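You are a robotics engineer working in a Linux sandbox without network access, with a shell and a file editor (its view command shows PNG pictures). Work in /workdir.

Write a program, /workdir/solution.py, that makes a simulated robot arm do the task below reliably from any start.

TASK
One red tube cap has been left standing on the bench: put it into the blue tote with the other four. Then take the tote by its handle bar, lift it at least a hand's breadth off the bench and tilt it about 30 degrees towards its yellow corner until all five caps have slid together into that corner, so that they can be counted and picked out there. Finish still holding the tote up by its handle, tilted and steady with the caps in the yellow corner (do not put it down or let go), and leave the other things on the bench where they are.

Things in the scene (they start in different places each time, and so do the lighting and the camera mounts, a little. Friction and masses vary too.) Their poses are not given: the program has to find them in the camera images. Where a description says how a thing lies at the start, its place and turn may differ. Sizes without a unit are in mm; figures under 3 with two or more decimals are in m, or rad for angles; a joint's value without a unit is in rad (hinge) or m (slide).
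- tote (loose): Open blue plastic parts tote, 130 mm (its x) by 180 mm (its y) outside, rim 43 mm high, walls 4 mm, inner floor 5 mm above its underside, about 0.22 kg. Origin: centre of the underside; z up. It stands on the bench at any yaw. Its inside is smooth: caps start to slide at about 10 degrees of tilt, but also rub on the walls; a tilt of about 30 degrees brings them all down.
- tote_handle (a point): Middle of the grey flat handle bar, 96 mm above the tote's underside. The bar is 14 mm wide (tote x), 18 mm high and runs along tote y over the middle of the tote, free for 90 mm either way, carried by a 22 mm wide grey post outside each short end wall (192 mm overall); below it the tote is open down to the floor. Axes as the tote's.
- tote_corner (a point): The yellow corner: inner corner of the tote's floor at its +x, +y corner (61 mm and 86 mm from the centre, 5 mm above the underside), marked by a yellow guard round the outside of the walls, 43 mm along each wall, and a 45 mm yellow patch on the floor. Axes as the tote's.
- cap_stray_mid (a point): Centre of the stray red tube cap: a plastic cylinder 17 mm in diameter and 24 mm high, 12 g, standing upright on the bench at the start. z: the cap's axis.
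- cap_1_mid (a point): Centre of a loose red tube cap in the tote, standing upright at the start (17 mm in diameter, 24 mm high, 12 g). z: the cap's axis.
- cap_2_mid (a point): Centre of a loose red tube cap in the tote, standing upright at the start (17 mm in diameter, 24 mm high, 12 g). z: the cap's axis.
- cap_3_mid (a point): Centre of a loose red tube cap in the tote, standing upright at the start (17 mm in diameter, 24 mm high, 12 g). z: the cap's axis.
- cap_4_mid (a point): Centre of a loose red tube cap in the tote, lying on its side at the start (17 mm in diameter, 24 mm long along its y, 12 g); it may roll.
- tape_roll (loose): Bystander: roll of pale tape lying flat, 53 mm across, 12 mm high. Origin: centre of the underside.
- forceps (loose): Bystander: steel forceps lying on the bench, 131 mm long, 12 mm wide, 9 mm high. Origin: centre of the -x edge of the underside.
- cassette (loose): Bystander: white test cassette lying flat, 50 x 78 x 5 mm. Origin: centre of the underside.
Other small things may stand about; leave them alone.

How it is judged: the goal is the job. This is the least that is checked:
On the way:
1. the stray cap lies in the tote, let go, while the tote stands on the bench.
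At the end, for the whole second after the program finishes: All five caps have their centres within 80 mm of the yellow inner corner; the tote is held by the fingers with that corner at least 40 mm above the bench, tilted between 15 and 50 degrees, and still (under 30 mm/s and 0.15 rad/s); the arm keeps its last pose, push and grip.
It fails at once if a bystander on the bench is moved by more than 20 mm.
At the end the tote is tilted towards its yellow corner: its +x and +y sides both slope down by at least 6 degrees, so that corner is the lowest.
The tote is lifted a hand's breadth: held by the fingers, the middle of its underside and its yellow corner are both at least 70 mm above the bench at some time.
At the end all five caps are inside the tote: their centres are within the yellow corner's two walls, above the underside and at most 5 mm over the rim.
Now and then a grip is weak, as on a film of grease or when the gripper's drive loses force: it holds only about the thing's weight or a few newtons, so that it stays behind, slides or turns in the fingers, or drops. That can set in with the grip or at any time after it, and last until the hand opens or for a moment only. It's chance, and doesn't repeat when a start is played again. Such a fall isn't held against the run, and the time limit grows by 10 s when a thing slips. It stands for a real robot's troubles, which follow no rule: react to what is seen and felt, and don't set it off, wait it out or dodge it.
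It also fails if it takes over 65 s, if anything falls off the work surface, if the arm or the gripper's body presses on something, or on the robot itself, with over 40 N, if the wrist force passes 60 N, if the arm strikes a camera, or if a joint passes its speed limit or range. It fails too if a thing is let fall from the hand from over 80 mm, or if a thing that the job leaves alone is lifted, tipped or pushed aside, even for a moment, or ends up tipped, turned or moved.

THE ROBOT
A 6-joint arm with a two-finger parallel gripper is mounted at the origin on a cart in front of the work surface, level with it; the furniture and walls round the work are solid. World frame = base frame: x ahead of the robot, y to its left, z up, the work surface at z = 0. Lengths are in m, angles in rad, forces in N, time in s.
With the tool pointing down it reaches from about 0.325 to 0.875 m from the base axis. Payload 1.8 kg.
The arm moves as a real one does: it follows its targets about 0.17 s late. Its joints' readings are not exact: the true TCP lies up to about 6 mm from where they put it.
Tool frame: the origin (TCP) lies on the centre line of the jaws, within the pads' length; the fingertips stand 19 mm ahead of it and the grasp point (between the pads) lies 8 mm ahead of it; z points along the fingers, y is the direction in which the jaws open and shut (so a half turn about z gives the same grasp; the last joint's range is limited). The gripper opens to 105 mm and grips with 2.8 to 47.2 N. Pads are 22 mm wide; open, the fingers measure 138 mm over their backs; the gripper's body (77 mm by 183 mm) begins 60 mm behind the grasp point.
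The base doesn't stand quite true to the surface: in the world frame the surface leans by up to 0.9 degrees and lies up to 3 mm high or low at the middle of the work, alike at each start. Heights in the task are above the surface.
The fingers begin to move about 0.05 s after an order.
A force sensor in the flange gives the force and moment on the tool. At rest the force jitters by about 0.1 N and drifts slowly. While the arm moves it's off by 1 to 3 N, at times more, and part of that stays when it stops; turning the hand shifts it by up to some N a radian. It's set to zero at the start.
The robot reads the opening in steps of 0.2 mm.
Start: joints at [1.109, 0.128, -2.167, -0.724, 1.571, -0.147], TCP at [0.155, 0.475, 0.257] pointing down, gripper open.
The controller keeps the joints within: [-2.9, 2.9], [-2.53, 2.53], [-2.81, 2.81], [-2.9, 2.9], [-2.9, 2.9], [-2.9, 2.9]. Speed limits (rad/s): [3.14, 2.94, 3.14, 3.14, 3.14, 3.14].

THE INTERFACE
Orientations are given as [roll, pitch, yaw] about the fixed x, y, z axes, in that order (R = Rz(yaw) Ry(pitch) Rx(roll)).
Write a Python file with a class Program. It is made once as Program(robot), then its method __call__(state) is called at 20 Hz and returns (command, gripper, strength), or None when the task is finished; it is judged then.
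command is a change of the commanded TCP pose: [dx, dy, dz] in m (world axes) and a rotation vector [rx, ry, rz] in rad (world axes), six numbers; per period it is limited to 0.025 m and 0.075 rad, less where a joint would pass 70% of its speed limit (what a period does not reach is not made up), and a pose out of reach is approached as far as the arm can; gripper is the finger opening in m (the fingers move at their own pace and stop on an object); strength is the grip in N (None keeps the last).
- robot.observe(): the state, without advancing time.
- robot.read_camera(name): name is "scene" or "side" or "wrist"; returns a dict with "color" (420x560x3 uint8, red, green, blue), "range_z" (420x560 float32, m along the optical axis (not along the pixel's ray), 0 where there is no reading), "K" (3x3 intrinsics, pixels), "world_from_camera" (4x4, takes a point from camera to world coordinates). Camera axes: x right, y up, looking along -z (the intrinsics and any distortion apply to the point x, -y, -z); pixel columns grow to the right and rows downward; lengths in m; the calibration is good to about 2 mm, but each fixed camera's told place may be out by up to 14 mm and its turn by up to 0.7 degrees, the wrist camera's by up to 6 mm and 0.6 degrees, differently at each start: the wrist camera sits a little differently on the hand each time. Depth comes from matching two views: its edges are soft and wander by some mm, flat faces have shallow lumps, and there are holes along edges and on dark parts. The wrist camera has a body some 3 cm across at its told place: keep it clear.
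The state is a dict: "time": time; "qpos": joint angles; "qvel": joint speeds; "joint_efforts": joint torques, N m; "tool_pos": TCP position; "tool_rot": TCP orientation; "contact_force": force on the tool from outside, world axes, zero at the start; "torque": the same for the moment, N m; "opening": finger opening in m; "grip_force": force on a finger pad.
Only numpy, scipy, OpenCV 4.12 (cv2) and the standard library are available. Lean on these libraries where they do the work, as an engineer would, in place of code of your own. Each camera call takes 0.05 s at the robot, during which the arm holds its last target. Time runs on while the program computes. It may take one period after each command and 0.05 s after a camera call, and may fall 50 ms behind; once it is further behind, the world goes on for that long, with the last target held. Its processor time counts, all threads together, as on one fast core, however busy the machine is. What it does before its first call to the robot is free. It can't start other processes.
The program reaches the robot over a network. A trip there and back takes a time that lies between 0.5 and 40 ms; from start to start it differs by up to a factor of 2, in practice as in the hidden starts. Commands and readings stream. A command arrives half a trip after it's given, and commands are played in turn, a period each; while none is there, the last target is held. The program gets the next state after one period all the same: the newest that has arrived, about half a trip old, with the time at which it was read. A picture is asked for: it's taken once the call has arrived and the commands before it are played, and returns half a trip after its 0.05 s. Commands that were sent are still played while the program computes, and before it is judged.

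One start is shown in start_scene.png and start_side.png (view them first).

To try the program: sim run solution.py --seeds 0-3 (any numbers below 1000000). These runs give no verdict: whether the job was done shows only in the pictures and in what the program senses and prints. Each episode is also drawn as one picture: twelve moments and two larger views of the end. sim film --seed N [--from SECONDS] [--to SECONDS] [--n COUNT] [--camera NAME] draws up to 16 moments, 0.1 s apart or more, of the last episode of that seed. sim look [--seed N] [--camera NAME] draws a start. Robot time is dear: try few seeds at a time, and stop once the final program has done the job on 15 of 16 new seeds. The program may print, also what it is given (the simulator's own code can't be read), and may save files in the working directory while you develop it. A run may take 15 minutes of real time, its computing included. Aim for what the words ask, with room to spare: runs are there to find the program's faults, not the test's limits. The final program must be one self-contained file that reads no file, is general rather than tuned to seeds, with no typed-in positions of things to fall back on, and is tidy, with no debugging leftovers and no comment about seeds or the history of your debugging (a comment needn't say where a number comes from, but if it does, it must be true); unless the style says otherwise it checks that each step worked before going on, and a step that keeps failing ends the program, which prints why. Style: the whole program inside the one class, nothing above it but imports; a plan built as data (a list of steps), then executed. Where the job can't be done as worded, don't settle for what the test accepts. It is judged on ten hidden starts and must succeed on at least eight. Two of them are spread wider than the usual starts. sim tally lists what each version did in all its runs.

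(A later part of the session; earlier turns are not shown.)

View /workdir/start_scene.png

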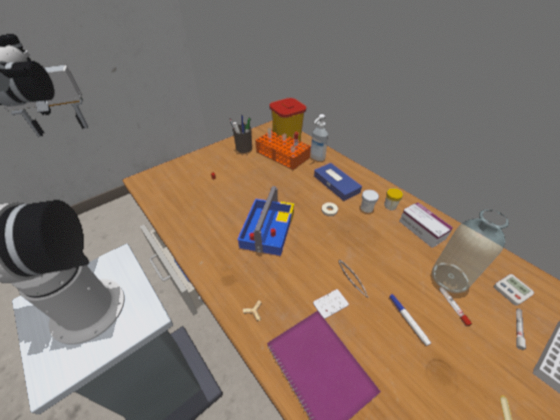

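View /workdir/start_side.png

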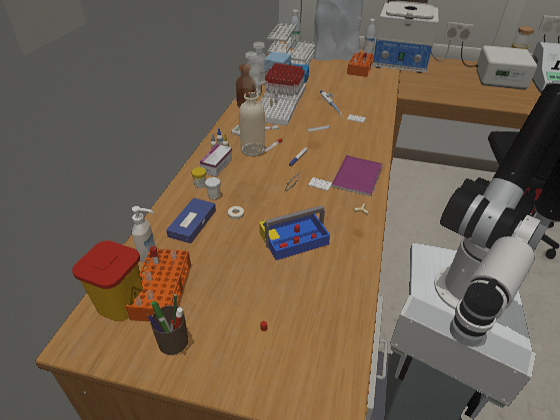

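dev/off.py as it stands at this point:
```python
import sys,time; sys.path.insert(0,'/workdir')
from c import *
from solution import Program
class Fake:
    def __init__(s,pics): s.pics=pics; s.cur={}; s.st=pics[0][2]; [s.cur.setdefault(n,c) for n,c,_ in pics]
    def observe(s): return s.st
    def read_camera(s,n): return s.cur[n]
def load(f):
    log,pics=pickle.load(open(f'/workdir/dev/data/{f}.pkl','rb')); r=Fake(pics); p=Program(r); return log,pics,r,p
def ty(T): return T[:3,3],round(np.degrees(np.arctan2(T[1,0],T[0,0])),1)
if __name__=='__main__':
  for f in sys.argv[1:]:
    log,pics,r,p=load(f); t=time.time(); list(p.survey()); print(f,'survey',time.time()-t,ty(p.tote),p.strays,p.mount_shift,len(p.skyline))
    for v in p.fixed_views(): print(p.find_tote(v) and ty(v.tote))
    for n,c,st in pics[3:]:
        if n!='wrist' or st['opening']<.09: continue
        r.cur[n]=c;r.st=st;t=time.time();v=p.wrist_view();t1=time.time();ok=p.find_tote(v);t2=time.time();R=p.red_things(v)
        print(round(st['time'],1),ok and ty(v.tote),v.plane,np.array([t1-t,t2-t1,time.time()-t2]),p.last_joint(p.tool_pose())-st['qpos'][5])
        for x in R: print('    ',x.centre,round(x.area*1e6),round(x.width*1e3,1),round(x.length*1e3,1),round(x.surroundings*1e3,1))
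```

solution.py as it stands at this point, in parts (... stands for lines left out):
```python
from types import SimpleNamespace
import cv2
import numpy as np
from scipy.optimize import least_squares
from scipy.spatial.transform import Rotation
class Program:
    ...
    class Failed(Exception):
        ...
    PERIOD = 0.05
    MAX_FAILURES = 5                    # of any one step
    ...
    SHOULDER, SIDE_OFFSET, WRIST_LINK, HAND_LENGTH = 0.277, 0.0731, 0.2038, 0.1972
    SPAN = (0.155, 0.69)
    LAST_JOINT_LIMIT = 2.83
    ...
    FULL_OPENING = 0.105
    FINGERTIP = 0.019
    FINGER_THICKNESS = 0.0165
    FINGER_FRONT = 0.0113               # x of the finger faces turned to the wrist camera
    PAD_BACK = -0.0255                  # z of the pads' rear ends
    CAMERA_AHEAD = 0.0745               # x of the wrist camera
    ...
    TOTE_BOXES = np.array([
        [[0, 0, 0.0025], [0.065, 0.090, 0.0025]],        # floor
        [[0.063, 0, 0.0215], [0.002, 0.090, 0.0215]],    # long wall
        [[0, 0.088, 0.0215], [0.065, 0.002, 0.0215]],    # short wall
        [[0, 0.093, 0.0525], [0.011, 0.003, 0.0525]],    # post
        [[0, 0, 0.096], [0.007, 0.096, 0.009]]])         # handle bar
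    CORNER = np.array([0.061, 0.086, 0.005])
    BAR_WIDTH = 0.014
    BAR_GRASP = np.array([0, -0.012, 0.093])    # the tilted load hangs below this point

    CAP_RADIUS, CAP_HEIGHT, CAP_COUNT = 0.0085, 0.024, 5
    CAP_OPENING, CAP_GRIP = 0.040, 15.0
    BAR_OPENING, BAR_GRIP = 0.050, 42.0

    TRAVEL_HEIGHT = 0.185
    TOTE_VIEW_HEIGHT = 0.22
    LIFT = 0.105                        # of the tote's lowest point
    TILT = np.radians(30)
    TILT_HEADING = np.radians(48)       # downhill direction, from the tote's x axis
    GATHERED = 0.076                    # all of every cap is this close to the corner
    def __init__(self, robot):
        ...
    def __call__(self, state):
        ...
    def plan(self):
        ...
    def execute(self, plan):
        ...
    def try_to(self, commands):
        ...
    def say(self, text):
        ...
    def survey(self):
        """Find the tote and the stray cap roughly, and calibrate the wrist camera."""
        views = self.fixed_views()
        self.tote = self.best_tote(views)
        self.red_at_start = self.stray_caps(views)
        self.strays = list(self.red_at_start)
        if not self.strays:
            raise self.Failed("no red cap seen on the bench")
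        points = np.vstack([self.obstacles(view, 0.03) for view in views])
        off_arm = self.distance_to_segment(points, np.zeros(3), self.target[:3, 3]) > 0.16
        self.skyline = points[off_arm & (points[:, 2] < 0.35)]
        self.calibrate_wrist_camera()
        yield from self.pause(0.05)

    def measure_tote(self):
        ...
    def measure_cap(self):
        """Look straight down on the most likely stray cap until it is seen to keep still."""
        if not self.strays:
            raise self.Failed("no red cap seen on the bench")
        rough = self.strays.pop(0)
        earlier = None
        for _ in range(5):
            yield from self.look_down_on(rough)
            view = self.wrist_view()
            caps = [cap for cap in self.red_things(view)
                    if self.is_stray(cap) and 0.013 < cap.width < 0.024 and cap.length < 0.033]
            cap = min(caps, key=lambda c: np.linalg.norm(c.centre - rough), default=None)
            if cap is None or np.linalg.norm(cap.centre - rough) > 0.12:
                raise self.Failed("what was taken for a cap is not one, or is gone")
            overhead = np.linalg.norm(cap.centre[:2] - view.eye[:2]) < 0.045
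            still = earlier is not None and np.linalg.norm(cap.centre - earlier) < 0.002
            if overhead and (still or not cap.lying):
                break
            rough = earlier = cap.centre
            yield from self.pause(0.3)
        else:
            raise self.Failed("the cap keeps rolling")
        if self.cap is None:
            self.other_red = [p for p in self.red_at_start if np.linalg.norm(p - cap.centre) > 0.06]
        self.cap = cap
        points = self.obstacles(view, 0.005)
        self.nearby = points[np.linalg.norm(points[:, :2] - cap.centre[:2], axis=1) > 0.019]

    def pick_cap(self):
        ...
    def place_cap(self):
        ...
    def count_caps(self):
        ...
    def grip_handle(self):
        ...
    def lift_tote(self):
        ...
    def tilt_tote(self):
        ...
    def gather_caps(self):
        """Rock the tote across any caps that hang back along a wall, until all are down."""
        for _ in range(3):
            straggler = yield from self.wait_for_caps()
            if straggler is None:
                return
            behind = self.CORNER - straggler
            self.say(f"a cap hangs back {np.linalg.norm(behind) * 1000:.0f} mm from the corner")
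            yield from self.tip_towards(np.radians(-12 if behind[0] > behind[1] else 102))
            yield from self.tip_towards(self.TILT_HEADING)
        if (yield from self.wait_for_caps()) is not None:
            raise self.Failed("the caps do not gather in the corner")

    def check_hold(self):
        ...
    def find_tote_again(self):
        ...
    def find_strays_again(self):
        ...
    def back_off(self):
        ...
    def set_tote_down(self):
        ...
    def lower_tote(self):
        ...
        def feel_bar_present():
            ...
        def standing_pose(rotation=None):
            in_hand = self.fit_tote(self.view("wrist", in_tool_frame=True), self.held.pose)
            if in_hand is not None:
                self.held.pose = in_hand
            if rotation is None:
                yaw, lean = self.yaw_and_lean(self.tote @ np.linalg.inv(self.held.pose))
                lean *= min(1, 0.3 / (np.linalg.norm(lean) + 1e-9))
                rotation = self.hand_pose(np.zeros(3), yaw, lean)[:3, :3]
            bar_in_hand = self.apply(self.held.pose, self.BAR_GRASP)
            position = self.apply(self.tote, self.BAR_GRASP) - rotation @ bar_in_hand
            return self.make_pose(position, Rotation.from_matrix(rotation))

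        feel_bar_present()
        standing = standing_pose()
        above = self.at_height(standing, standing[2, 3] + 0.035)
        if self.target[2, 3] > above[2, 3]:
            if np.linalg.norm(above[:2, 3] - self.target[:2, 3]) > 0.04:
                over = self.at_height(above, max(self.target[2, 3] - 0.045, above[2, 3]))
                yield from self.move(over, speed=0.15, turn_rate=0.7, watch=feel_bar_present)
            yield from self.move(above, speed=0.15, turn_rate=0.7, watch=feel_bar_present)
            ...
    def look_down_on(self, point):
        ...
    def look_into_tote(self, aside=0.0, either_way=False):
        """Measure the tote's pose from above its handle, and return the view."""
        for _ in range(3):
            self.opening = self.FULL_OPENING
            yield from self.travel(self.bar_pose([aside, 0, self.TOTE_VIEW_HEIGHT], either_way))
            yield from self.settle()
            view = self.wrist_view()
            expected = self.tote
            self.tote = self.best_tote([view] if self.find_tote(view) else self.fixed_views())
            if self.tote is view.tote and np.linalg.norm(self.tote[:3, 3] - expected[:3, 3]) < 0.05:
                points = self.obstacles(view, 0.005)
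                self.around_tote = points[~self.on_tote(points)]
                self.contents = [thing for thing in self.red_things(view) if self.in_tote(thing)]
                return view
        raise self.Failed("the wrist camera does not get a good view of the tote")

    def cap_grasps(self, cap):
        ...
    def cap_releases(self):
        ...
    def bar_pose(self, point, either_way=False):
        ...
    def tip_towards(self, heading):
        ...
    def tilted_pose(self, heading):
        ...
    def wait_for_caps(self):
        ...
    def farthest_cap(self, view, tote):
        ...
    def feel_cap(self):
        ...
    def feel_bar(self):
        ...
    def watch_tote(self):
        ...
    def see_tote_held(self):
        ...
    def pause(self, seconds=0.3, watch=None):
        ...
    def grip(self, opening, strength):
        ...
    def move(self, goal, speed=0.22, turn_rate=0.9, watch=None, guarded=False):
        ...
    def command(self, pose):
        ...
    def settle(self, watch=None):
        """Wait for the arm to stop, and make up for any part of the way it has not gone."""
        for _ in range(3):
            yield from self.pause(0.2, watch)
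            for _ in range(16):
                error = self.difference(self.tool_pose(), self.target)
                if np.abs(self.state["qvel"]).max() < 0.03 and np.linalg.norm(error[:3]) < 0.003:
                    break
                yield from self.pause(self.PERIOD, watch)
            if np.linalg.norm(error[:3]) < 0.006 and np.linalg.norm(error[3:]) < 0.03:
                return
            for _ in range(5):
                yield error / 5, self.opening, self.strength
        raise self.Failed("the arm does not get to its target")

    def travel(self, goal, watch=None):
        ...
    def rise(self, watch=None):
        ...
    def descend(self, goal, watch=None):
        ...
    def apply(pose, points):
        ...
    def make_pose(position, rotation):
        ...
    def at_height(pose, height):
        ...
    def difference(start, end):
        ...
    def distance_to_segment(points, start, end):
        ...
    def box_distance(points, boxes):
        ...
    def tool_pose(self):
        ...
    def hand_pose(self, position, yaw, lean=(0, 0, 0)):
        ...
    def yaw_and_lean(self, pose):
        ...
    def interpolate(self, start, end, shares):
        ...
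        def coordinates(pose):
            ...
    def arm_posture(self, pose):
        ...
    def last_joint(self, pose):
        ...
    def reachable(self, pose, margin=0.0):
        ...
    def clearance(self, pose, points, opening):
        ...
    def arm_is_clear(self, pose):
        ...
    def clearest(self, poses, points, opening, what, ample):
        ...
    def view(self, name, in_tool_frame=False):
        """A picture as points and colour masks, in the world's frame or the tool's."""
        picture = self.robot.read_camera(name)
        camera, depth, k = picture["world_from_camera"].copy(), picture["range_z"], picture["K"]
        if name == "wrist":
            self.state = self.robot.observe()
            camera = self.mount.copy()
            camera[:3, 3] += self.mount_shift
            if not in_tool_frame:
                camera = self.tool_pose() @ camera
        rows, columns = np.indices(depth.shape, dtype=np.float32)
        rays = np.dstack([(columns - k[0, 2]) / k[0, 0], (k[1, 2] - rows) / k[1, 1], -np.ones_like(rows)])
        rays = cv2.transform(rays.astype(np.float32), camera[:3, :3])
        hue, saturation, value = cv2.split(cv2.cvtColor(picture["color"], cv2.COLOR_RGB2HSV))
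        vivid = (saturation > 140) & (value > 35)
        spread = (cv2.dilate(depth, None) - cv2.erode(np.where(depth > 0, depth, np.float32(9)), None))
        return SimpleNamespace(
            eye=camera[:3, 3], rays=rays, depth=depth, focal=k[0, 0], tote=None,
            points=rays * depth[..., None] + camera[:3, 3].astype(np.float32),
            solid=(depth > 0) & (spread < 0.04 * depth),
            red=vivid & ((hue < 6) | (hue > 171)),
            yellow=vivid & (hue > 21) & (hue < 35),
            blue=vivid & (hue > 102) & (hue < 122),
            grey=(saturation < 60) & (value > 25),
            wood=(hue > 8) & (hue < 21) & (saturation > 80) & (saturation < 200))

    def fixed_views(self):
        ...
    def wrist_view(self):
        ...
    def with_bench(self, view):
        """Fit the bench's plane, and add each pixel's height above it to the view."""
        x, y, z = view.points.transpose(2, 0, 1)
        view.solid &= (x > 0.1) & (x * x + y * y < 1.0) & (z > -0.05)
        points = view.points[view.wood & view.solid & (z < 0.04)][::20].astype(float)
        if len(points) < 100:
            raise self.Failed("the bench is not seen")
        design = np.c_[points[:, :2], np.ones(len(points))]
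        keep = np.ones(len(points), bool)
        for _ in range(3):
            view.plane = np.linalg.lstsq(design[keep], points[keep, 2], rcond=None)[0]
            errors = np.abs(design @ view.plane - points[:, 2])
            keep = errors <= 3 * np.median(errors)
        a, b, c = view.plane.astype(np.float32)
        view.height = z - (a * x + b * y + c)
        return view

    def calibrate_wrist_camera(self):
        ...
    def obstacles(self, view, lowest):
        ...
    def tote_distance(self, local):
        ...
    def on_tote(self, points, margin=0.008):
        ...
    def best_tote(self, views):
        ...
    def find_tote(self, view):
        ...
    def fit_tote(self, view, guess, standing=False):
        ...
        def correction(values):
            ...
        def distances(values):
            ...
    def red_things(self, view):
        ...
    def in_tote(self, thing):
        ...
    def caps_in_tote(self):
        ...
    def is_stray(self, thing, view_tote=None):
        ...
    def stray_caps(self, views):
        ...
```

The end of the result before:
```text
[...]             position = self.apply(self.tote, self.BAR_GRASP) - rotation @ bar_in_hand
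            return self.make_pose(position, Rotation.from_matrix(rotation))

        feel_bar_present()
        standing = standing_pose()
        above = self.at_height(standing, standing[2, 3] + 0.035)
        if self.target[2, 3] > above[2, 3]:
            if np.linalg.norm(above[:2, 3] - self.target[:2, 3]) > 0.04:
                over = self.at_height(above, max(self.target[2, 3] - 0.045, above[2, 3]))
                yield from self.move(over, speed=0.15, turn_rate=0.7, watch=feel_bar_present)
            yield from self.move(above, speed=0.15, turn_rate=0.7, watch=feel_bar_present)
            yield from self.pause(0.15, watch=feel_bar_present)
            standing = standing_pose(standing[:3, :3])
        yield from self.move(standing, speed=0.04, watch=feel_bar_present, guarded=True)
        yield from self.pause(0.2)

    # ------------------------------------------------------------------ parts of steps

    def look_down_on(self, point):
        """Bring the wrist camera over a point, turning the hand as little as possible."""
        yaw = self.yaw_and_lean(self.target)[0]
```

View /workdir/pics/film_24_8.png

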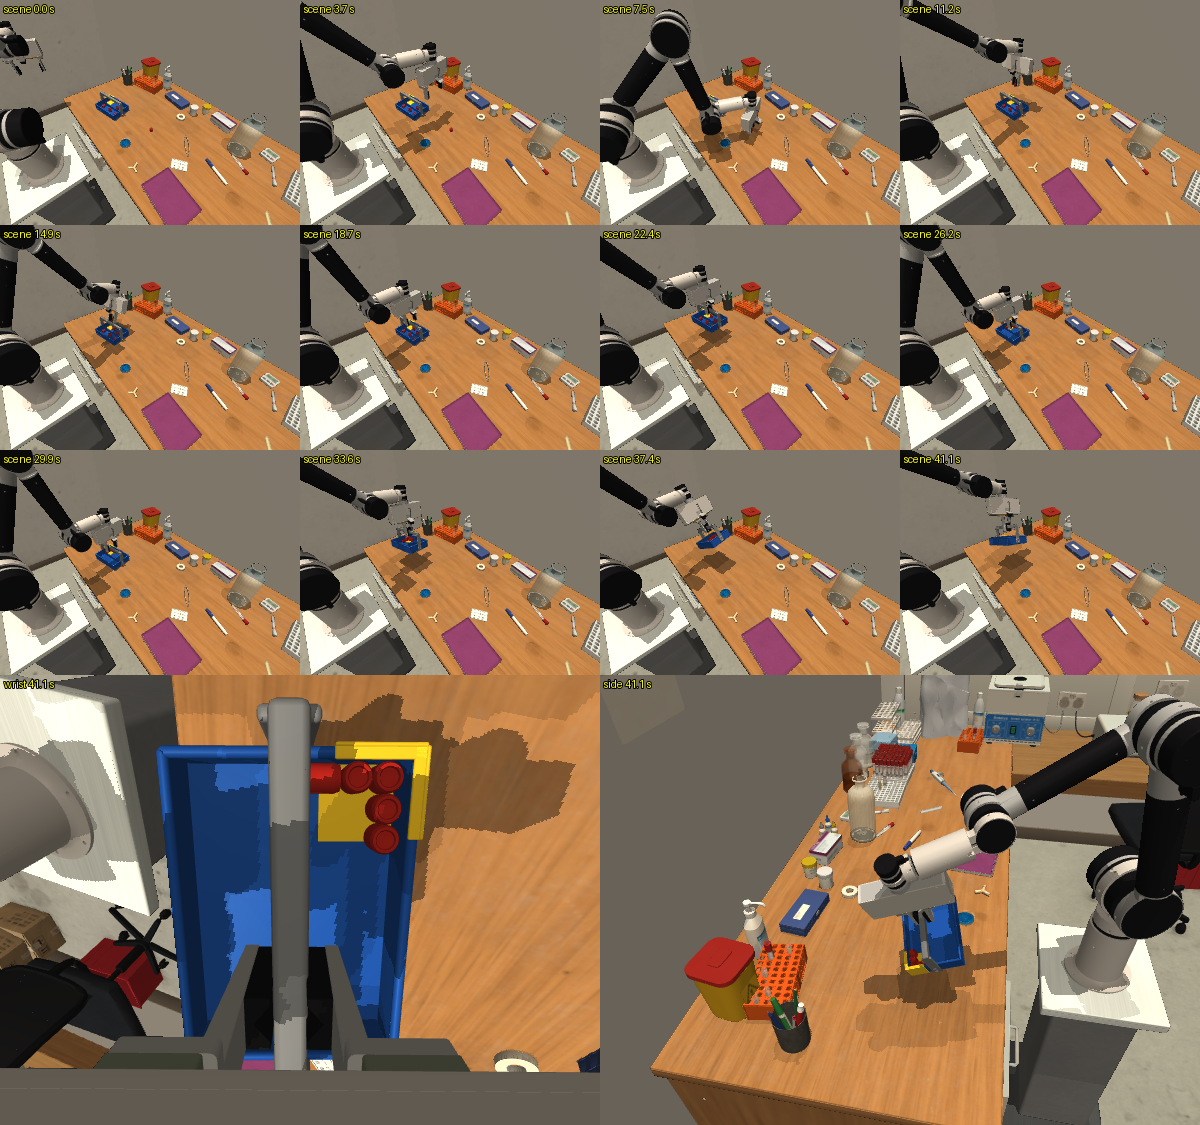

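```bash
cd /workdir; python3 - <<'E'
s=open('solution.py').read()
def rep(a,b,n=1):
    global s
    assert s.count(a)==n,a
    s=s.replace(a,b)
rep('''        if not self.strays:
            raise self.Failed("no red cap seen on the bench")
        points =''','''        points =''')
rep('speed=0.15, turn_rate=0.7','speed=0.13, turn_rate=0.6',2)
rep('CAP_RADIUS, CAP_HEIGHT, CAP_COUNT = 0.0085, 0.024, 5','CAP_HEIGHT, CAP_COUNT = 0.024, 5')
open('solution.py','w').write(s)
E
cat > dev/light.py <<'E'
from off import *
import glob,os,copy
for f in sorted(glob.glob('/workdir/dev/data/r*.pkl')):
    f=os.path.basename(f)[:-4]
    try: log,pics,r,p=load(f)
    except Exception: continue
    out=[];ref=None
    for g in [(1,1,1),(.55,.55,.55),(1.4,1.4,1.4),(1.12,1,.82),(.88,1,1.15),(.95,1.08,.95),(1.05,.92,1.05)]:
        P=[(n,dict(c,color=np.clip(c['color']*np.array(g),0,255).astype(np.uint8)),st) for n,c,st in pics[:6]]
        r=Fake(P);p=Program(r)
        try:
            list(p.survey()); nf=sum(p.find_tote(v) for v in p.fixed_views()); ns=[len(p.stray_caps([v])) for v in p.fixed_views()]
            r.cur['wrist'],r.st=P[4][1:];v=p.wrist_view();p.tote=p.best_tote([v]);p.contents=[t for t in p.red_things(v) if p.in_tote(t)]
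            r.cur['wrist'],r.st=P[5][1:];v=p.wrist_view();c=[t for t in p.red_things(v) if p.is_stray(t)]
            out.append(f"{nf}/{ns[0]}{ns[1]}/{p.caps_in_tote()}/"+','.join('%d:%dx%d'%(t.area*1e6,t.width*1e3,t.length*1e3) for t in c))
        except p.Failed as e: out.append('FAIL '+str(e)[:12])
    print(f,*out,sep='  ')
E
python3 dev/light.py
```

```text
r20525  2/11/4/221:15x16  2/11/4/221:15x16  2/11/4/221:15x16  FAIL no tote is s  2/11/4/221:15x16  1/00/4/216:15x15  2/11/4/231:16x16
r29365  2/11/4/217:15x16  2/11/4/217:15x16  2/11/4/217:15x16  2/11/4/215:15x16  FAIL no tote is s  1/11/4/212:15x15  2/11/4/224:15x16
r31781  2/11/4/217:15x15  2/11/4/217:15x15  FAIL no tote is s  FAIL no tote is s  2/11/4/216:15x15  1/11/4/210:15x15  2/11/4/227:15x17
r67452  2/11/4/214:15x16  2/11/4/215:15x16  2/11/4/214:15x16  1/11/4/210:15x16  2/11/4/216:15x16  1/11/4/194:15x15  2/11/4/230:16x17
r69540  2/11/4/231:16x16  2/11/4/231:16x16  2/11/4/231:16x16  1/11/4/223:16x16  FAIL no tote is s  FAIL the bench is  2/11/4/242:16x17
r70697  2/11/4/223:15x16  2/11/4/221:15x16  2/11/4/222:15x16  FAIL no tote is s  FAIL no tote is s  FAIL the bench is  2/11/4/230:16x16
r74713  2/11/4/211:15x15  2/11/4/210:15x15  2/11/4/211:15x15  FAIL no tote is s  2/11/4/211:15x15  FAIL the bench is  2/11/4/221:15x16
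r75417  2/11/4/223:15x16  2/11/4/224:15x16  2/11/4/223:15x16  2/11/4/223:15x16  2/11/4/223:15x16  FAIL the bench is  2/11/4/230:16x16
r80989  2/11/4/222:16x16  2/11/4/223:16x16  2/11/4/223:16x16  1/11/4/220:16x16  FAIL no tote is s  FAIL the bench is  1/11/4/235:16x16
```

```bash
cd /workdir; python3 - <<'E'
s=open('solution.py').read()
def rep(a,b,n=1):
    global s
    assert s.count(a)==n,a
    s=s.replace(a,b)
rep('''            blue=vivid & (hue > 102) & (hue < 122),
            grey=(saturation < 60) & (value > 25),
            wood=(hue > 8) & (hue < 21) & (saturation > 80) & (saturation < 200))''','''            blue=vivid & (hue > 100) & (hue < 124),
            dull=saturation < 125)''')
rep('view.grey','view.dull',3)
rep('view.wood & view.solid & (z < 0.04)','view.solid & (z < 0.035)')
rep('''        for _ in range(3):
            view.plane''','''        for _ in range(5):
            view.plane''')
rep('yellow=vivid & (hue > 21) & (hue < 35)','yellow=vivid & (hue > 21) & (hue < 38)')
open('solution.py','w').write(s)
E
python3 dev/light.py; cat > dev/hue.py <<'E'
from off import *
import glob,os
for f in sorted(glob.glob('/workdir/dev/data/r*.pkl')):
    f=os.path.basename(f)[:-4]
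    log,pics,r,p=load(f); list(p.survey()); r.cur['wrist'],r.st=pics[4][1:]; v=p.wrist_view(); T=p.best_tote([v])
    h=cv2.cvtColor(pics[4][1]['color'],cv2.COLOR_RGB2HSV).astype(int); L=p.apply(np.linalg.inv(T),v.points)
    q=lambda m,c:np.percentile(h[...,c][m&v.solid],[3,50,97]).astype(int)
    y=(L[...,0]>.022)&(L[...,0]<.056)&(L[...,1]>.046)&(L[...,1]<.08)&(L[...,2]<.009)
    w=(np.abs(v.height)<.002)&(np.abs(L[...,0])>.09); b=(np.abs(L[...,0])<.004)&(L[...,2]>.1)&(np.abs(L[...,1])<.08)
    print(f,ty(T),'yellow',q(y,0),'wood',q(w,0),q(w,1),'bar sat',q(b,1),'blue',q(v.blue,0),q(v.blue,1))
E
python3 dev/hue.py
```

```text
r20525  2/11/4/221:15x16  2/11/4/221:15x16  2/11/4/221:15x16  1/11/4/220:15x16  2/11/4/221:15x16  1/00/4/216:15x15  2/11/4/231:16x16
r29365  2/11/4/217:15x16  2/11/4/217:15x16  2/11/4/217:15x16  2/11/4/215:15x16  2/11/4/218:15x16  1/11/4/212:15x15  2/11/4/224:15x16
r31781  2/11/4/217:15x15  2/11/4/217:15x15  FAIL no tote is s  2/11/4/215:15x15  2/11/4/216:15x15  1/11/4/210:15x15  2/11/4/227:15x17
r67452  2/11/4/214:15x16  2/11/4/215:15x16  2/11/4/214:15x16  2/11/4/210:15x16  2/11/4/216:15x16  1/11/4/194:15x15  2/11/4/230:16x17
r69540  2/11/4/231:16x16  2/11/4/231:16x16  2/11/4/231:16x16  2/11/4/223:16x16  2/11/4/232:16x16  1/10/4/213:15x16  2/11/4/242:16x17
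r70697  2/11/4/223:15x16  2/11/4/221:15x16  2/11/4/222:15x16  2/11/4/219:15x16  2/11/4/223:15x16  2/10/4/214:15x16  2/11/4/230:16x16
r74713  2/11/4/211:15x15  2/11/4/210:15x15  2/11/4/211:15x15  2/14/4/208:15x15  2/11/4/211:15x15  1/10/4/201:15x15  2/11/4/221:15x16
r75417  2/11/4/223:15x16  2/11/4/224:15x16  2/11/4/223:15x16  2/11/4/223:15x16  2/11/4/223:15x16  2/11/4/215:15x16  2/11/4/230:16x16
r80989  2/11/4/222:16x16  2/11/4/223:16x16  2/11/4/222:16x16  2/11/4/220:16x16  2/11/4/223:16x16  1/11/4/210:15x16  1/11/4/235:16x16
r20525 (array([ 0.4558,  0.1586, -0.0096]), np.float64(10.9)) yellow [30 30 31] wood [14 15 15] [152 164 172] bar sat [ 4  9 14] blue [108 109 111] [190 204 233]
r29365 (array([ 0.621 ,  0.0365, -0.008 ]), np.float64(75.8)) yellow [24 24 24] wood [15 15 16] [140 156 165] bar sat [23 28 36] blue [109 110 112] [199 213 238]
r31781 (array([ 0.58  ,  0.0938, -0.0083]), np.float64(-60.1)) yellow [24 25 31] wood [15 16 16] [144 156 164] bar sat [ 5  8 13] blue [107 110 112] [147 201 228]
r67452 (array([ 0.5392, -0.0707, -0.0055]), np.float64(-155.6)) yellow [23 28 28] wood [14 15 15] [146 159 168] bar sat [ 0  7 14] blue [108 110 114] [143 192 212]
r69540 (array([ 0.5584,  0.092 , -0.0084]), np.float64(-144.3)) yellow [25 26 28] wood [14 15 16] [134 149 159] bar sat [19 25 33] blue [105 110 111] [202 213 234]
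r70697 (array([ 0.5126, -0.1451, -0.0059]), np.float64(-83.3)) yellow [24 30 30] wood [14 15 16] [140 156 165] bar sat [12 19 30] blue [109 111 112] [201 215 234]
r74713 (array([ 0.599 ,  0.0959, -0.0073]), np.float64(83.7)) yellow [26 30 31] wood [14 15 16] [142 155 163] bar sat [ 8 21 33] blue [108 110 113] [160 199 210]
r75417 (array([ 0.4832,  0.2289, -0.0085]), np.float64(-96.0)) yellow [24 27 27] wood [14 15 16] [140 154 163] bar sat [ 2  6 12] blue [110 111 112] [196 214 230]
r80989 (array([ 0.5588, -0.1142, -0.0071]), np.float64(101.7)) yellow [23 23 24] wood [15 16 16] [136 151 160] bar sat [ 4  8 18] blue [104 109 111] [162 202 236]
```

```bash
cd /workdir; python3 - <<'E'
s=open('solution.py').read()
def rep(a,b,n=1):
    global s
    assert s.count(a)==n,a
    s=s.replace(a,b)
rep("vivid = (saturation > 140) & (value > 35)","vivid = (saturation > 105) & (value > 35)")
rep("red=vivid & (","red=vivid & (saturation > 140) & (")
rep("(hue > 21)","(hue > 20)")
rep("dull=saturation < 125","dull=~vivid")
open('solution.py','w').write(s)
E
python3 dev/light.py; sed -n 328,930p solution.py
```

```text
r20525  2/11/4/221:15x16  2/11/4/221:15x16  2/11/4/221:15x16  2/11/4/220:15x16  2/11/4/221:15x16  1/00/4/216:15x15  2/11/4/231:16x16
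r29365  2/11/4/217:15x16  2/11/4/217:15x16  2/11/4/217:15x16  2/11/4/215:15x16  2/11/4/218:15x16  1/11/4/212:15x15  2/11/4/224:15x16
r31781  2/11/4/217:15x15  2/11/4/217:15x15  FAIL no tote is s  2/11/4/215:15x15  2/11/4/216:15x15  FAIL no tote is s  2/11/4/227:15x17
r67452  2/11/4/214:15x16  2/11/4/215:15x16  2/11/4/214:15x16  2/11/4/210:15x16  2/11/4/216:15x16  FAIL no tote is s  2/11/4/230:16x17
r69540  2/11/4/231:16x16  2/11/4/231:16x16  2/11/4/231:16x16  2/11/4/223:16x16  2/11/4/232:16x16  FAIL no tote is s  2/11/4/242:16x17
r70697  2/11/4/223:15x16  2/11/4/221:15x16  2/11/4/222:15x16  2/11/4/219:15x16  2/11/4/223:15x16  FAIL no tote is s  2/11/4/230:16x16
r74713  2/11/4/211:15x15  2/11/4/210:15x15  2/11/4/211:15x15  2/14/4/208:15x15  2/11/4/211:15x15  FAIL no tote is s  2/11/4/221:15x16
r75417  2/11/4/223:15x16  2/11/4/224:15x16  2/11/4/223:15x16  2/11/4/223:15x16  2/11/4/223:15x16  FAIL no tote is s  2/11/4/230:16x16
r80989  2/11/4/222:16x16  2/11/4/223:16x16  2/11/4/222:16x16  2/11/4/220:16x16  2/11/4/223:16x16  FAIL no tote is s  2/11/4/235:16x16
        yaw = self.yaw_and_lean(self.target)[0]
        for turn in sorted(np.arange(-np.pi, np.pi, 0.2), key=abs):
            heading = np.array([np.cos(yaw + turn), np.sin(yaw + turn), 0])
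            pose = self.hand_pose(point - (self.CAMERA_AHEAD - 0.015) * heading, yaw + turn)
            pose = self.at_height(pose, self.TRAVEL_HEIGHT)
            if self.reachable(pose):
                self.opening = self.FULL_OPENING
                yield from self.travel(pose)
                yield from self.settle()
                return
        raise self.Failed("the cap is out of reach")

    def look_into_tote(self, aside=0.0, either_way=False):
        """Measure the tote's pose from above its handle, and return the view."""
        for _ in range(3):
            self.opening = self.FULL_OPENING
            yield from self.travel(self.bar_pose([aside, 0, self.TOTE_VIEW_HEIGHT], either_way))
            yield from self.settle()
            view = self.wrist_view()
            expected = self.tote
            self.tote = self.best_tote([view] if self.find_tote(view) else self.fixed_views())
            if self.tote is view.tote and np.linalg.norm(self.tote[:3, 3] - expected[:3, 3]) < 0.05:
                points = self.obstacles(view, 0.005)
                self.around_tote = points[~self.on_tote(points)]
                self.contents = [thing for thing in self.red_things(view) if self.in_tote(thing)]
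                return view
        raise self.Failed("the wrist camera does not get a good view of the tote")

    def cap_grasps(self, cap):
        """Grasps on the cap, those that need the least leaning and turning first."""
        now = self.last_joint(self.target)
        if cap.lying:
            yaws, tip_height = cap.yaw + np.arange(4) * np.pi / 2, 0.004
        else:
            yaws, tip_height = np.arange(24) * np.pi / 12, 0.009
        costed = []
        for index, yaw in enumerate(yaws):
            for lean in (0, 0.35, -0.35):
                pose = self.hand_pose(np.zeros(3), yaw)
                pose[:3, :3] = pose[:3, :3] @ Rotation.from_euler("y", lean).as_matrix()
                tip = np.r_[cap.centre[:2], cap.bench + tip_height + 0.011 * np.sin(abs(lean))]
                tip[:2] += pose[:2, 2] * (cap.centre[2] - tip[2] + 0.003)
                pose[:3, 3] = tip - self.FINGERTIP * pose[:3, 2]
                endwise = cap.lying and index % 2
                costed.append((abs(self.last_joint(pose) - now) + 20 * abs(lean) + 5 * endwise, pose))
        return [pose for _, pose in sorted(costed, key=lambda item: item[0])]

    def cap_releases(self):
        """Hand poses that bring the cap close over a free part of the tote's floor.

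        The hand's body would meet the bar if it came straight down, so it leans outwards;
        failing that it stays upright, with its body above the bar.
        """
        now, then = self.last_joint(self.target), self.last_joint(self.bar_pose(self.BAR_GRASP))
        taken = np.vstack([np.empty((0, 3))] + [thing.outline for thing in self.contents])
        taken = self.apply(np.linalg.inv(self.tote), taken)[:, :2]
        spots = [(side * 0.031, y) for side in (1, -1) for y in np.arange(-0.048, 0.049, 0.012)]
        costed = []
        for x, y in spots:
            if np.linalg.norm(taken - [x, y], axis=1).min(initial=1) < 0.018:
                continue
            for lean, gap in ((0.35, 0.007), (0.35, 0.024), (0.0, 0.035)):
                for yaw in (0, np.pi):
                    local = self.hand_pose(np.zeros(3), yaw, [0, np.sign(x) * lean, 0])
                    local[:3, 3] = [x, y, self.CORNER[2] + gap] - self.cap.below_tcp * local[:3, 2]
                    pose = self.tote @ local
                    last = self.last_joint(pose)
                    costed.append((abs(last - now) + abs(last - then) + 300 * gap + 10 * abs(y), pose))
        return [pose for _, pose in sorted(costed, key=lambda item: item[0])]

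    def bar_pose(self, point, either_way=False):
        """Hand at a point of the tote's frame, with its jaws across the bar.

        The camera is at the yellow end if the last joint allows, or, if either way will do,
        at the end that takes less turning.
        """
        yaws = [np.pi / 2, -np.pi / 2]
        poses = [self.tote @ self.hand_pose(point, yaw) for yaw in yaws
                 if self.reachable(self.tote @ self.hand_pose(self.BAR_GRASP, yaw))]
        poses = [pose for pose in poses if abs(self.last_joint(pose)) < self.LAST_JOINT_LIMIT]
        if not poses:
            raise self.Failed("the handle is out of reach")
        if either_way:
            return min(poses, key=lambda pose: abs(self.last_joint(pose) - self.last_joint(self.target)))
        return poses[0]

    def tip_towards(self, heading):
        """Tilt the held tote downhill towards a heading of its own frame, keeping it up."""
        yield from self.move(self.tilted_pose(heading), speed=0.08, turn_rate=0.3,
                             watch=self.watch_tote)
        yield from self.settle(watch=self.watch_tote)

    def tilted_pose(self, heading):
        """The nearest hand pose for that tilt that the arm reaches and that touches nothing."""
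        downhill = np.array([np.cos(heading), np.sin(heading), 0])
        tilt = Rotation.from_rotvec(self.TILT * np.cross([0, 0, 1], downhill)).as_matrix()
        underside = np.array([[x, y, 0] for x in (-0.065, 0.065) for y in (-0.09, 0.09)])
        outside = self.skyline[~self.on_tote(self.skyline, margin=0.045)]
        outside = np.vstack([outside, self.around_tote])
        tall = outside[outside[:, 2] > self.tote[2, 3] + self.LIFT - 0.035]
        grid = np.arange(-0.15, 0.151, 0.03)
        options = [(x, y, turn) for x in grid for y in grid for turn in (0, 0.25, -0.25, 0.5, -0.5)]
        for x, y, turn in sorted(options, key=lambda o: np.hypot(o[0], o[1]) + 0.1 * abs(o[2])):
            tote = np.eye(4)
            tote[:3, :3] = Rotation.from_euler("z", turn).as_matrix() @ self.tote[:3, :3] @ tilt
            tote[:2, 3] = (self.apply(self.tote, self.BAR_GRASP) + [x, y, 0]
                           - tote[:3, :3] @ self.BAR_GRASP)[:2]
            tote[2, 3] = self.tote[2, 3] + self.LIFT - self.apply(tote, underside)[:, 2].min()
            pose = tote @ np.linalg.inv(self.held.pose)
            halfway = self.interpolate(self.target, pose, [0.5])[0]
            if not (self.reachable(pose, margin=0.03) and self.reachable(halfway)):
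                continue
            local = self.apply(np.linalg.inv(tote), tall)
            room = self.box_distance(local, np.array([[[0, 0, 0.05], [0.068, 0.096, 0.055]]]))
            if room.min(initial=1) > 0.03 and self.clearance(pose, tall, self.BAR_WIDTH) > 0.03:
                return pose
        raise self.Failed("there is no room to tilt the tote")

    def wait_for_caps(self):
        """Wait until the caps stop sliding; return the place of one outside the corner, if any."""
        earlier = np.inf
        for _ in range(8):
            places = [self.farthest_cap(self.see_tote_held(), self.held.pose)]
            corner_behind_fingers = self.apply(self.held.pose, self.CORNER)[0] < 0
            if corner_behind_fingers:
                for view in self.fixed_views():
                    tote = self.fit_tote(view, self.tool_pose() @ self.held.pose)
                    places.append(None if tote is None else self.farthest_cap(view, tote))
            places = [place for place in places if place is not None]
            if not places and not corner_behind_fingers:
                raise self.Failed("no caps are seen in the tote")
            reaches = [np.linalg.norm((place - self.CORNER)[:2]) for place in places]
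            reach = max(reaches, default=0)
            if abs(reach - earlier) < 0.003:
                break
            earlier = reach
            yield from self.pause(0.2, watch=self.feel_bar)
        self.say(f"the caps reach {reach * 1000:.0f} mm from the corner" if places
                 else "the corner is out of sight, but no cap is seen outside it")
        return places[np.argmax(reaches)] if reach > self.GATHERED else None

    def farthest_cap(self, view, tote):
        """Of all red seen from above in the tote, the point farthest from the corner, or None."""
        eye = self.apply(np.linalg.inv(tote), view.eye)
        if eye[2] < 0.6 * np.linalg.norm(eye):
            return None
        rays = view.rays[view.red] @ tote[:3, :3]
        rays = rays[rays[:, 2] < -0.1]
        places = eye + rays * ((0.02 - eye[2]) / rays[:, 2:])
        places = places[(np.abs(places[:, :2]) < self.CORNER[:2] + 0.003).all(axis=1)]
        specks = 1 + int(20e-6 * (view.focal / np.linalg.norm(eye)) ** 2)
        if len(places) < 3 * specks:
            return None
        return places[np.argsort(np.linalg.norm(places - self.CORNER, axis=1))[-specks]]

    # ------------------------------------------------------------------ watching the grip

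    def feel_cap(self):
        if not 0.006 < self.state["opening"] < 0.031:
            raise self.Failed("the cap is not between the fingers")

    def feel_bar(self):
        if abs(self.state["opening"] - self.BAR_WIDTH) > 0.004:
            raise self.Failed("the bar is not square between the fingers")
        if self.state["grip_force"] < 0.3 * self.BAR_GRIP:
            raise self.Failed("the grip has lost its force")

    def watch_tote(self):
        self.feel_bar()
        if self.state["time"] - self.held.checked > 0.4:
            self.see_tote_held()

    def see_tote_held(self):
        """Check that the tote looks from the hand as it did when it was gripped."""
        view = self.view("wrist", in_tool_frame=True)
        self.held.checked = self.state["time"]
        depth = view.depth[self.held.pixels]
        change = np.abs(depth - self.held.depth)[depth > 0]
        if not len(change) or np.mean(change > 0.004) > 0.4:
            raise self.Failed("the tote has slipped in the fingers")
        return view

    # ------------------------------------------------------------------ motion

    def pause(self, seconds=0.3, watch=None):
        for _ in range(round(seconds / self.PERIOD)):
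            yield np.zeros(6), self.opening, self.strength
            if watch:
                watch()

    def grip(self, opening, strength):
        """Move the fingers and wait for them to stop."""
        self.opening, self.strength = opening, strength
        readings = []
        while len(readings) < 6 or (np.ptp(readings[-4:]) > 0.0003 and len(readings) < 40):
            yield from self.pause(self.PERIOD)
            readings.append(self.state["opening"])

    def move(self, goal, speed=0.22, turn_rate=0.9, watch=None, guarded=False):
        """Move smoothly to a pose; if guarded, stop and fail on meeting resistance."""
        (yaw0, lean0), (yaw1, lean1) = self.yaw_and_lean(self.target), self.yaw_and_lean(goal)
        distance = np.linalg.norm(goal[:3, 3] - self.target[:3, 3])
        angle = np.hypot(yaw1 - yaw0, np.linalg.norm(lean1 - lean0))
        seconds = max(distance / speed, angle / turn_rate, 1.8 * np.sqrt(distance))
        share = np.linspace(0, 1, int(np.ceil(seconds / self.PERIOD)) + 1)[1:]
        force_before = self.state["contact_force"]
        for pose in self.interpolate(self.target, goal, share ** 2 * (3 - 2 * share)):
            yield self.command(pose)
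            if guarded and np.linalg.norm(self.state["contact_force"] - force_before) > 10:
                for back in self.interpolate(self.target, self.tool_pose(), [0.5, 1.0]):
                    yield self.command(back)
                raise self.Failed("the hand met resistance")
            if watch:
                watch()

    def command(self, pose):
        change = self.difference(self.target, pose)
        self.target = pose
        return change, self.opening, self.strength

    def settle(self, watch=None):
        """Wait for the arm to stop, and make up for any part of the way it has not gone."""
        for _ in range(3):
            yield from self.pause(0.2, watch)
            for _ in range(16):
                error = self.difference(self.tool_pose(), self.target)
                if np.abs(self.state["qvel"]).max() < 0.03 and np.linalg.norm(error[:3]) < 0.003:
                    break
                yield from self.pause(self.PERIOD, watch)
            if np.linalg.norm(error[:3]) < 0.006 and np.linalg.norm(error[3:]) < 0.03:
                return
            for _ in range(5):
                yield error / 5, self.opening, self.strength
        raise self.Failed("the arm does not get to its target")

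    def travel(self, goal, watch=None):
        """Go to a point over the goal, high enough to pass over all that is on the way."""
        near = self.distance_to_segment(self.skyline, self.target[:3, 3], goal[:3, 3]) < 0.11
        height = max(self.TRAVEL_HEIGHT, self.skyline[near, 2].max(initial=0) + 0.04)
        if self.target[2, 3] < height - 0.015:
            yield from self.move(self.at_height(self.target, height), watch=watch)
        yield from self.move(self.at_height(goal, max(height, goal[2, 3])), watch=watch)

    def rise(self, watch=None):
        if self.target[2, 3] < self.TRAVEL_HEIGHT:
            yield from self.move(self.at_height(self.target, self.TRAVEL_HEIGHT), speed=0.14, watch=watch)

    def descend(self, goal, watch=None):
        """Come straight down to the goal, the last stretch slowly."""
        yield from self.pause(0.1, watch)
        yield from self.move(self.at_height(goal, goal[2, 3] + 0.03), speed=0.11, watch=watch,
                             guarded=True)
        yield from self.settle(watch)
        yield from self.move(goal, speed=0.05, watch=watch, guarded=True)
        yield from self.pause(0.25, watch)
< truncated lines 265-338 >
...nk /= np.linalg.norm(link)
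        joint = wrist - self.WRIST_LINK * link
        last = np.arctan2(-link @ pose[:3, 1], link @ pose[:3, 0])
        return base, np.array([joint @ outwards, joint[2] - self.SHOULDER]), last

    def last_joint(self, pose):
        return self.arm_posture(pose)[2]

    def reachable(self, pose, margin=0.0):
        _, span, last = self.arm_posture(pose)
        return (self.SPAN[0] + margin < np.linalg.norm(span) < self.SPAN[1] - margin
                and span[0] > 0.1 + margin and abs(last) < self.LAST_JOINT_LIMIT)

    def clearance(self, pose, points, opening):
        """Least distance of the hand from the points, on its way down to a pose."""
        finger_y = (opening + self.FINGER_THICKNESS) / 2
        boxes = np.array([
            [[0, finger_y, -0.0165], [0.0115, self.FINGER_THICKNESS / 2, 0.0355]],
            [[0, -finger_y, -0.0165], [0.0115, self.FINGER_THICKNESS / 2, 0.0355]],
            [[0, 0, -0.125], [0.0385, 0.0915, 0.073]],                # body
            [[self.CAMERA_AHEAD, 0, -0.135], [0.022, 0.022, 0.022]],  # camera
            [[0, 0, 0.012], [0.0085, opening / 2, 0.007]]])           # between the fingertips
        points = points[np.linalg.norm(points[:, :2] - pose[:2, 3], axis=1) < 0.2]
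        lowered = np.vstack([points[points[:, 2] > drop] - [0, 0, drop] for drop in (0, 0.04, 0.08)])
        return self.box_distance(self.apply(np.linalg.inv(pose), lowered), boxes).min(initial=1)

    def arm_is_clear(self, pose):
        """Whether the arm's wrist link passes over the tote's handle and the other things."""
        base, span, _ = self.arm_posture(pose)
        wrist = pose[:3, 3] - self.HAND_LENGTH * pose[:3, 2]
        joint = Rotation.from_euler("z", base).apply([span[0], self.SIDE_OFFSET / 2, span[1] + self.SHOULDER])
        handle = self.apply(self.tote, np.linspace([0, -0.096, 0.105], [0, 0.096, 0.105], 9))
        points = np.vstack([self.skyline[~self.on_tote(self.skyline, margin=0.045)], handle])
        for centre, radius in ((wrist, 0.07), ((wrist + joint) / 2, 0.06), (joint, 0.095)):
            below = np.linalg.norm(points[:, :2] - centre[:2], axis=1) < radius
            if points[below, 2].max(initial=0) > centre[2] - 0.06:
                return False
        return True

    def clearest(self, poses, points, opening, what, ample):
        """The first reachable pose with ample room for the hand, or else the roomiest."""
        best, most = None, 0.002
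        for pose in poses:
            above = self.at_height(pose, self.TRAVEL_HEIGHT)
            if self.reachable(pose) and self.reachable(above) and self.arm_is_clear(pose):
                room = self.clearance(pose, points, opening)
                if room > ample:
                    return pose
                if room > most + 0.001:
                    best, most = pose, room
        if best is None:
            raise self.Failed(f"there is no room for the hand at {what}")
        return best

    # ------------------------------------------------------------------ vision

    def view(self, name, in_tool_frame=False):
        """A picture as points and colour masks, in the world's frame or the tool's."""
        picture = self.robot.read_camera(name)
        camera, depth, k = picture["world_from_camera"].copy(), picture["range_z"], picture["K"]
        if name == "wrist":
            self.state = self.robot.observe()
            camera = self.mount.copy()
            camera[:3, 3] += self.mount_shift
            if not in_tool_frame:
                camera = self.tool_pose() @ camera
        rows, columns = np.indices(depth.shape, dtype=np.float32)
        rays = np.dstack([(columns - k[0, 2]) / k[0, 0], (k[1, 2] - rows) / k[1, 1], -np.ones_like(rows)])
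        rays = cv2.transform(rays.astype(np.float32), camera[:3, :3])
        hue, saturation, value = cv2.split(cv2.cvtColor(picture["color"], cv2.COLOR_RGB2HSV))
        vivid = (saturation > 105) & (value > 35)
        spread = (cv2.dilate(depth, None) - cv2.erode(np.where(depth > 0, depth, np.float32(9)), None))
        return SimpleNamespace(
            eye=camera[:3, 3], rays=rays, depth=depth, focal=k[0, 0], tote=None,
            points=rays * depth[..., None] + camera[:3, 3].astype(np.float32),
            solid=(depth > 0) & (spread < 0.04 * depth),
            red=vivid & (saturation > 140) & ((hue < 6) | (hue > 171)),
            yellow=vivid & (hue > 20) & (hue < 38),
            blue=vivid & (hue > 100) & (hue < 124),
            dull=~vivid)

    def fixed_views(self):
        return [self.with_bench(self.view(name)) for name in ("side", "scene")]

    def wrist_view(self):
        """The wrist camera's view of the bench, without the hand."""
        view = self.view("wrist")
        tool = self.tool_pose()
        ahead = (view.points - tool[:3, 3].astype(np.float32)) @ tool[:3, 2].astype(np.float32)
        hand = (view.depth > 0) & (ahead < self.FINGERTIP + 0.015)
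        view.solid &= cv2.dilate(hand.astype(np.uint8), np.ones((13, 13))) == 0
        return self.with_bench(view)

    def with_bench(self, view):
        """Fit the bench's plane, and add each pixel's height above it to the view."""
        x, y, z = view.points.transpose(2, 0, 1)
        view.solid &= (x > 0.1) & (x * x + y * y < 1.0) & (z > -0.05)
        points = view.points[view.solid & (z < 0.035)][::20].astype(float)
        if len(points) < 100:
            raise self.Failed("the bench is not seen")
        design = np.c_[points[:, :2], np.ones(len(points))]
        keep = np.ones(len(points), bool)
        for _ in range(5):
            view.plane = np.linalg.lstsq(design[keep], points[keep, 2], rcond=None)[0]
            errors = np.abs(design @ view.plane - points[:, 2])
            keep = errors <= 3 * np.median(errors)
        a, b, c = view.plane.astype(np.float32)
        view.height = z - (a * x + b * y + c)
        return view

    def calibrate_wrist_camera(self):
        """Find where the camera really sits from where it sees the open fingers."""
        told = self.robot.read_camera("wrist")["world_from_camera"]
        self.mount = np.linalg.inv(self.tool_pose()) @ told
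        view = self.view("wrist", in_tool_frame=True)
        points = view.points[(view.depth > 0) & (view.depth < 0.2)]
        half = self.state["opening"] / 2
        shift = np.zeros(3)
        for _ in range(3):
            x, y, z = (points + shift).T
            out = np.abs(y) - half
            inner_faces = (z > -0.046) & (z < -0.034) & (out > -0.002) & (out < 0.018)
            front_faces = (z > -0.018) & (z < 0.010) & (out > 0.003) & (out < 0.012)
            pad_ends = (z > -0.040) & (z < -0.013) & (out > 0.002) & (out < 0.0055)
            left, right = inner_faces & (y > 0), inner_faces & (y < 0)
            if min(left.sum(), right.sum(), front_faces.sum(), pad_ends.sum()) < 30:
                raise self.Failed("the wrist camera does not see the fingers")
            shift += [self.FINGER_FRONT - np.percentile(x[front_faces], 75),
                      -(np.median(y[left]) + np.median(y[right])) / 2,
                      self.PAD_BACK - np.percentile(z[pad_ends], 25)]
        if np.linalg.norm(shift) > 0.013:
            raise self.Failed("the fingers are not where the wrist camera should see them")
        self.mount_shift = shift

    def obstacles(self, view, lowest):
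        """Points that stand above the bench, thinned to one for each 5 mm cube."""
        points = view.points[view.solid & (view.height > lowest)].astype(float)
        cells = np.floor(points / 0.005).astype(np.int64) @ [1 << 24, 1 << 12, 1]
        return points[np.unique(cells, return_index=True)[1]]

    def tote_distance(self, local):
        return self.box_distance(np.c_[np.abs(local[:, :2]), local[:, 2]], self.TOTE_BOXES)

    def on_tote(self, points, margin=0.008):
        local = self.apply(np.linalg.inv(self.tote), points)
        return (np.abs(local[:, 0]) < 0.068 + margin) & (np.abs(local[:, 1]) < 0.096 + margin)

    def best_tote(self, views):
        for view in views:
            if view.tote is not None or self.find_tote(view):
                return view.tote
        raise self.Failed("no tote is seen standing on the bench")

    def find_tote(self, view):
        """Look for a blue patch with a bar above it and a yellow corner; set view.tote."""
        low = view.solid & (view.height > -0.01) & (view.height < 0.06)
        body = view.points[low & (view.blue | view.yellow)][:, :2]
        yellow = view.points[low & view.yellow][:, :2]
        raised = view.points[view.solid & view.dull & (np.abs(view.height - 0.095) < 0.02)][:, :2]
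        cells = ((body + 1) / 0.005).astype(int)
        grid = np.zeros((401, 401), np.uint8)
        grid[cells[:, 0], cells[:, 1]] = 1
        _, labels, stats, _ = cv2.connectedComponentsWithStats(cv2.dilate(grid, np.ones((4, 4))))
        for label in 1 + np.argsort(-stats[1:, cv2.CC_STAT_AREA])[:4]:
            patch = body[labels[cells[:, 0], cells[:, 1]] == label]
            if len(patch) < 100:
                continue
            middle = np.array(cv2.minAreaRect(patch)[0])
            bar = raised[np.linalg.norm(raised - middle, axis=1) < 0.115]
            marks = yellow[np.linalg.norm(yellow - middle, axis=1) < 0.135]
            if len(bar) < 20 or len(marks) < 5:
                continue
            line = cv2.fitLine(bar, cv2.DIST_L1, 0, 0.001, 0.001).ravel()
            along = line[:2] * np.sign((np.median(marks, axis=0) - middle) @ line[:2])
            centre = line[2:] + along * ((middle - line[2:]) @ along)
            guess = self.make_pose(np.r_[centre, view.plane @ np.r_[centre, 1]],
                                   Rotation.from_euler("z", np.arctan2(-along[0], along[1])))
            pose = self.fit_tote(view, guess, standing=True)
            if pose is None:
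                continue
            mark = self.apply(np.linalg.inv(pose), np.r_[np.median(marks, axis=0), 0.02])
            if np.linalg.norm(mark[:2] - self.CORNER[:2]) < 0.05:
                view.tote = pose
                return True
        return False

    def fit_tote(self, view, guess, standing=False):
        """Fit the tote's shape to the view, from a guess; None if it does not fit."""
        groups = []
        for mask, count in ((view.blue | view.yellow, 450), (view.dull, 150)):
            local = self.apply(np.linalg.inv(guess), view.points[mask & view.solid][::2])
            if mask is view.dull:
                local = local[(np.abs(local - [0, 0, 0.09]) < [0.02, 0.11, 0.025]).all(axis=1)]
            else:
                local = local[(np.abs(local) < [0.11, 0.14, 0.09]).all(axis=1)]
            groups.append(local[np.linspace(0, len(local) - 1, min(count, len(local))).astype(int)])
        if len(groups[0]) < 50:
            return None
        local = np.vstack(groups)
        free = [0, 1, 5] if standing else list(range(6))

        def correction(values):
            full = np.zeros(6)
            full[free] = values
            return self.make_pose(full[:3], Rotation.from_rotvec(10 * full[3:]))

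        def distances(values):
            pose = correction(values)
            return self.tote_distance((local - pose[:3, 3]) @ pose[:3, :3])

        fit = least_squares(distances, np.zeros(len(free)), loss="soft_l1", f_scale=0.002,
                            max_nfev=20, ftol=1e-3)
        tolerance = 0.003 + 0.006 * np.linalg.norm(guess[:3, 3] - view.eye)
        return guess @ correction(fit.x) if np.mean(np.abs(fit.fun) < tolerance) > 0.7 else None

    def red_things(self, view):
        """Small red things at bench level, measured by their outlines."""
        count, labels, stats, _ = cv2.connectedComponentsWithStats(view.red.astype(np.uint8))
        things = []
        for label in np.flatnonzero(stats[1:, cv2.CC_STAT_AREA] >= 5) + 1:
            left, top, width, height, pixels = stats[label]
            pad = max(4, int(np.sqrt(pixels) / 2))
            window = np.s_[max(top - pad, 0):top + height + pad, max(left - pad, 0):left + width + pad]
            blob, solid = labels[window] == label, view.solid[window]
            heights = view.height[window]
            if (blob & solid).sum() < 0.3 * pixels:
                continue
            level = np.median(heights[blob & solid])
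            if not -0.004 < level < 0.06:
                continue
            rays = view.rays[window][blob].astype(float)
            normal = np.r_[-view.plane[:2], 1]
            scale = (view.plane[2] + self.CAP_HEIGHT / 2 - normal @ view.eye) / (rays @ normal)
            outline = view.eye + rays * scale[:, None]
            centre = outline.mean(axis=0)
            pixel = scale.mean() / view.focal
            _, sides, angle = cv2.minAreaRect(outline[:, :2].astype(np.float32))
            around = heights[solid & ~blob]
            things.append(SimpleNamespace(
                centre=centre, bench=centre[2] - self.CAP_HEIGHT / 2, height=level,
                outline=outline[::max(1, pixels // 80)], area=pixels * pixel ** 2,
                width=min(sides) + pixel / 2, length=max(sides) + pixel / 2,
                yaw=np.radians(angle + 90 * (sides[1] > sides[0])),
                lying=pixels * pixel ** 2 > 330e-6,
                surroundings=np.percentile(around, 40) if len(around) else 1))
        return things

    def in_tote(self, thing):
        local = self.apply(np.linalg.inv(self.tote), thing.centre)
        return abs(local[0]) < 0.065 and abs(local[1]) < 0.09

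    def caps_in_tote(self):
        """Count the caps; a patch longer or higher than one cap is several that touch."""
        return sum(1 if thing.length < 0.033 and thing.height < 0.035 else max(2, round(thing.area / 270e-6))
                   for thing in self.contents if thing.area > 40e-6)

    def is_stray(self, thing, view_tote=None):
        """Whether a red thing could be a cap that lies free on the bench, within reach."""
        tote = self.tote if view_tote is None else view_tote
        local = self.apply(np.linalg.inv(tote), thing.centre)
        return (70e-6 < thing.area < 650e-6 and thing.height < 0.035 and thing.surroundings < 0.012
                and (self.held is not None or abs(local[0]) > 0.068 or abs(local[1]) > 0.093)
                and 0.3 < np.linalg.norm(thing.centre[:2]) < 0.88
                and all(np.linalg.norm(thing.centre - p) > 0.04 for p in self.other_red))

    def stray_caps(self, views):
        """Rough places of stray caps, those seen in most views and most like a cap first."""
        groups = []
        for view in views:
            if view.tote is None and self.held is None:
                self.find_tote(view)
            for thing in self.red_things(view):
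                if self.is_stray(thing, view.tote):
                    same = [g for g in groups if np.linalg.norm(g[0].centre - thing.centre) < 0.05]
                    if same:
```

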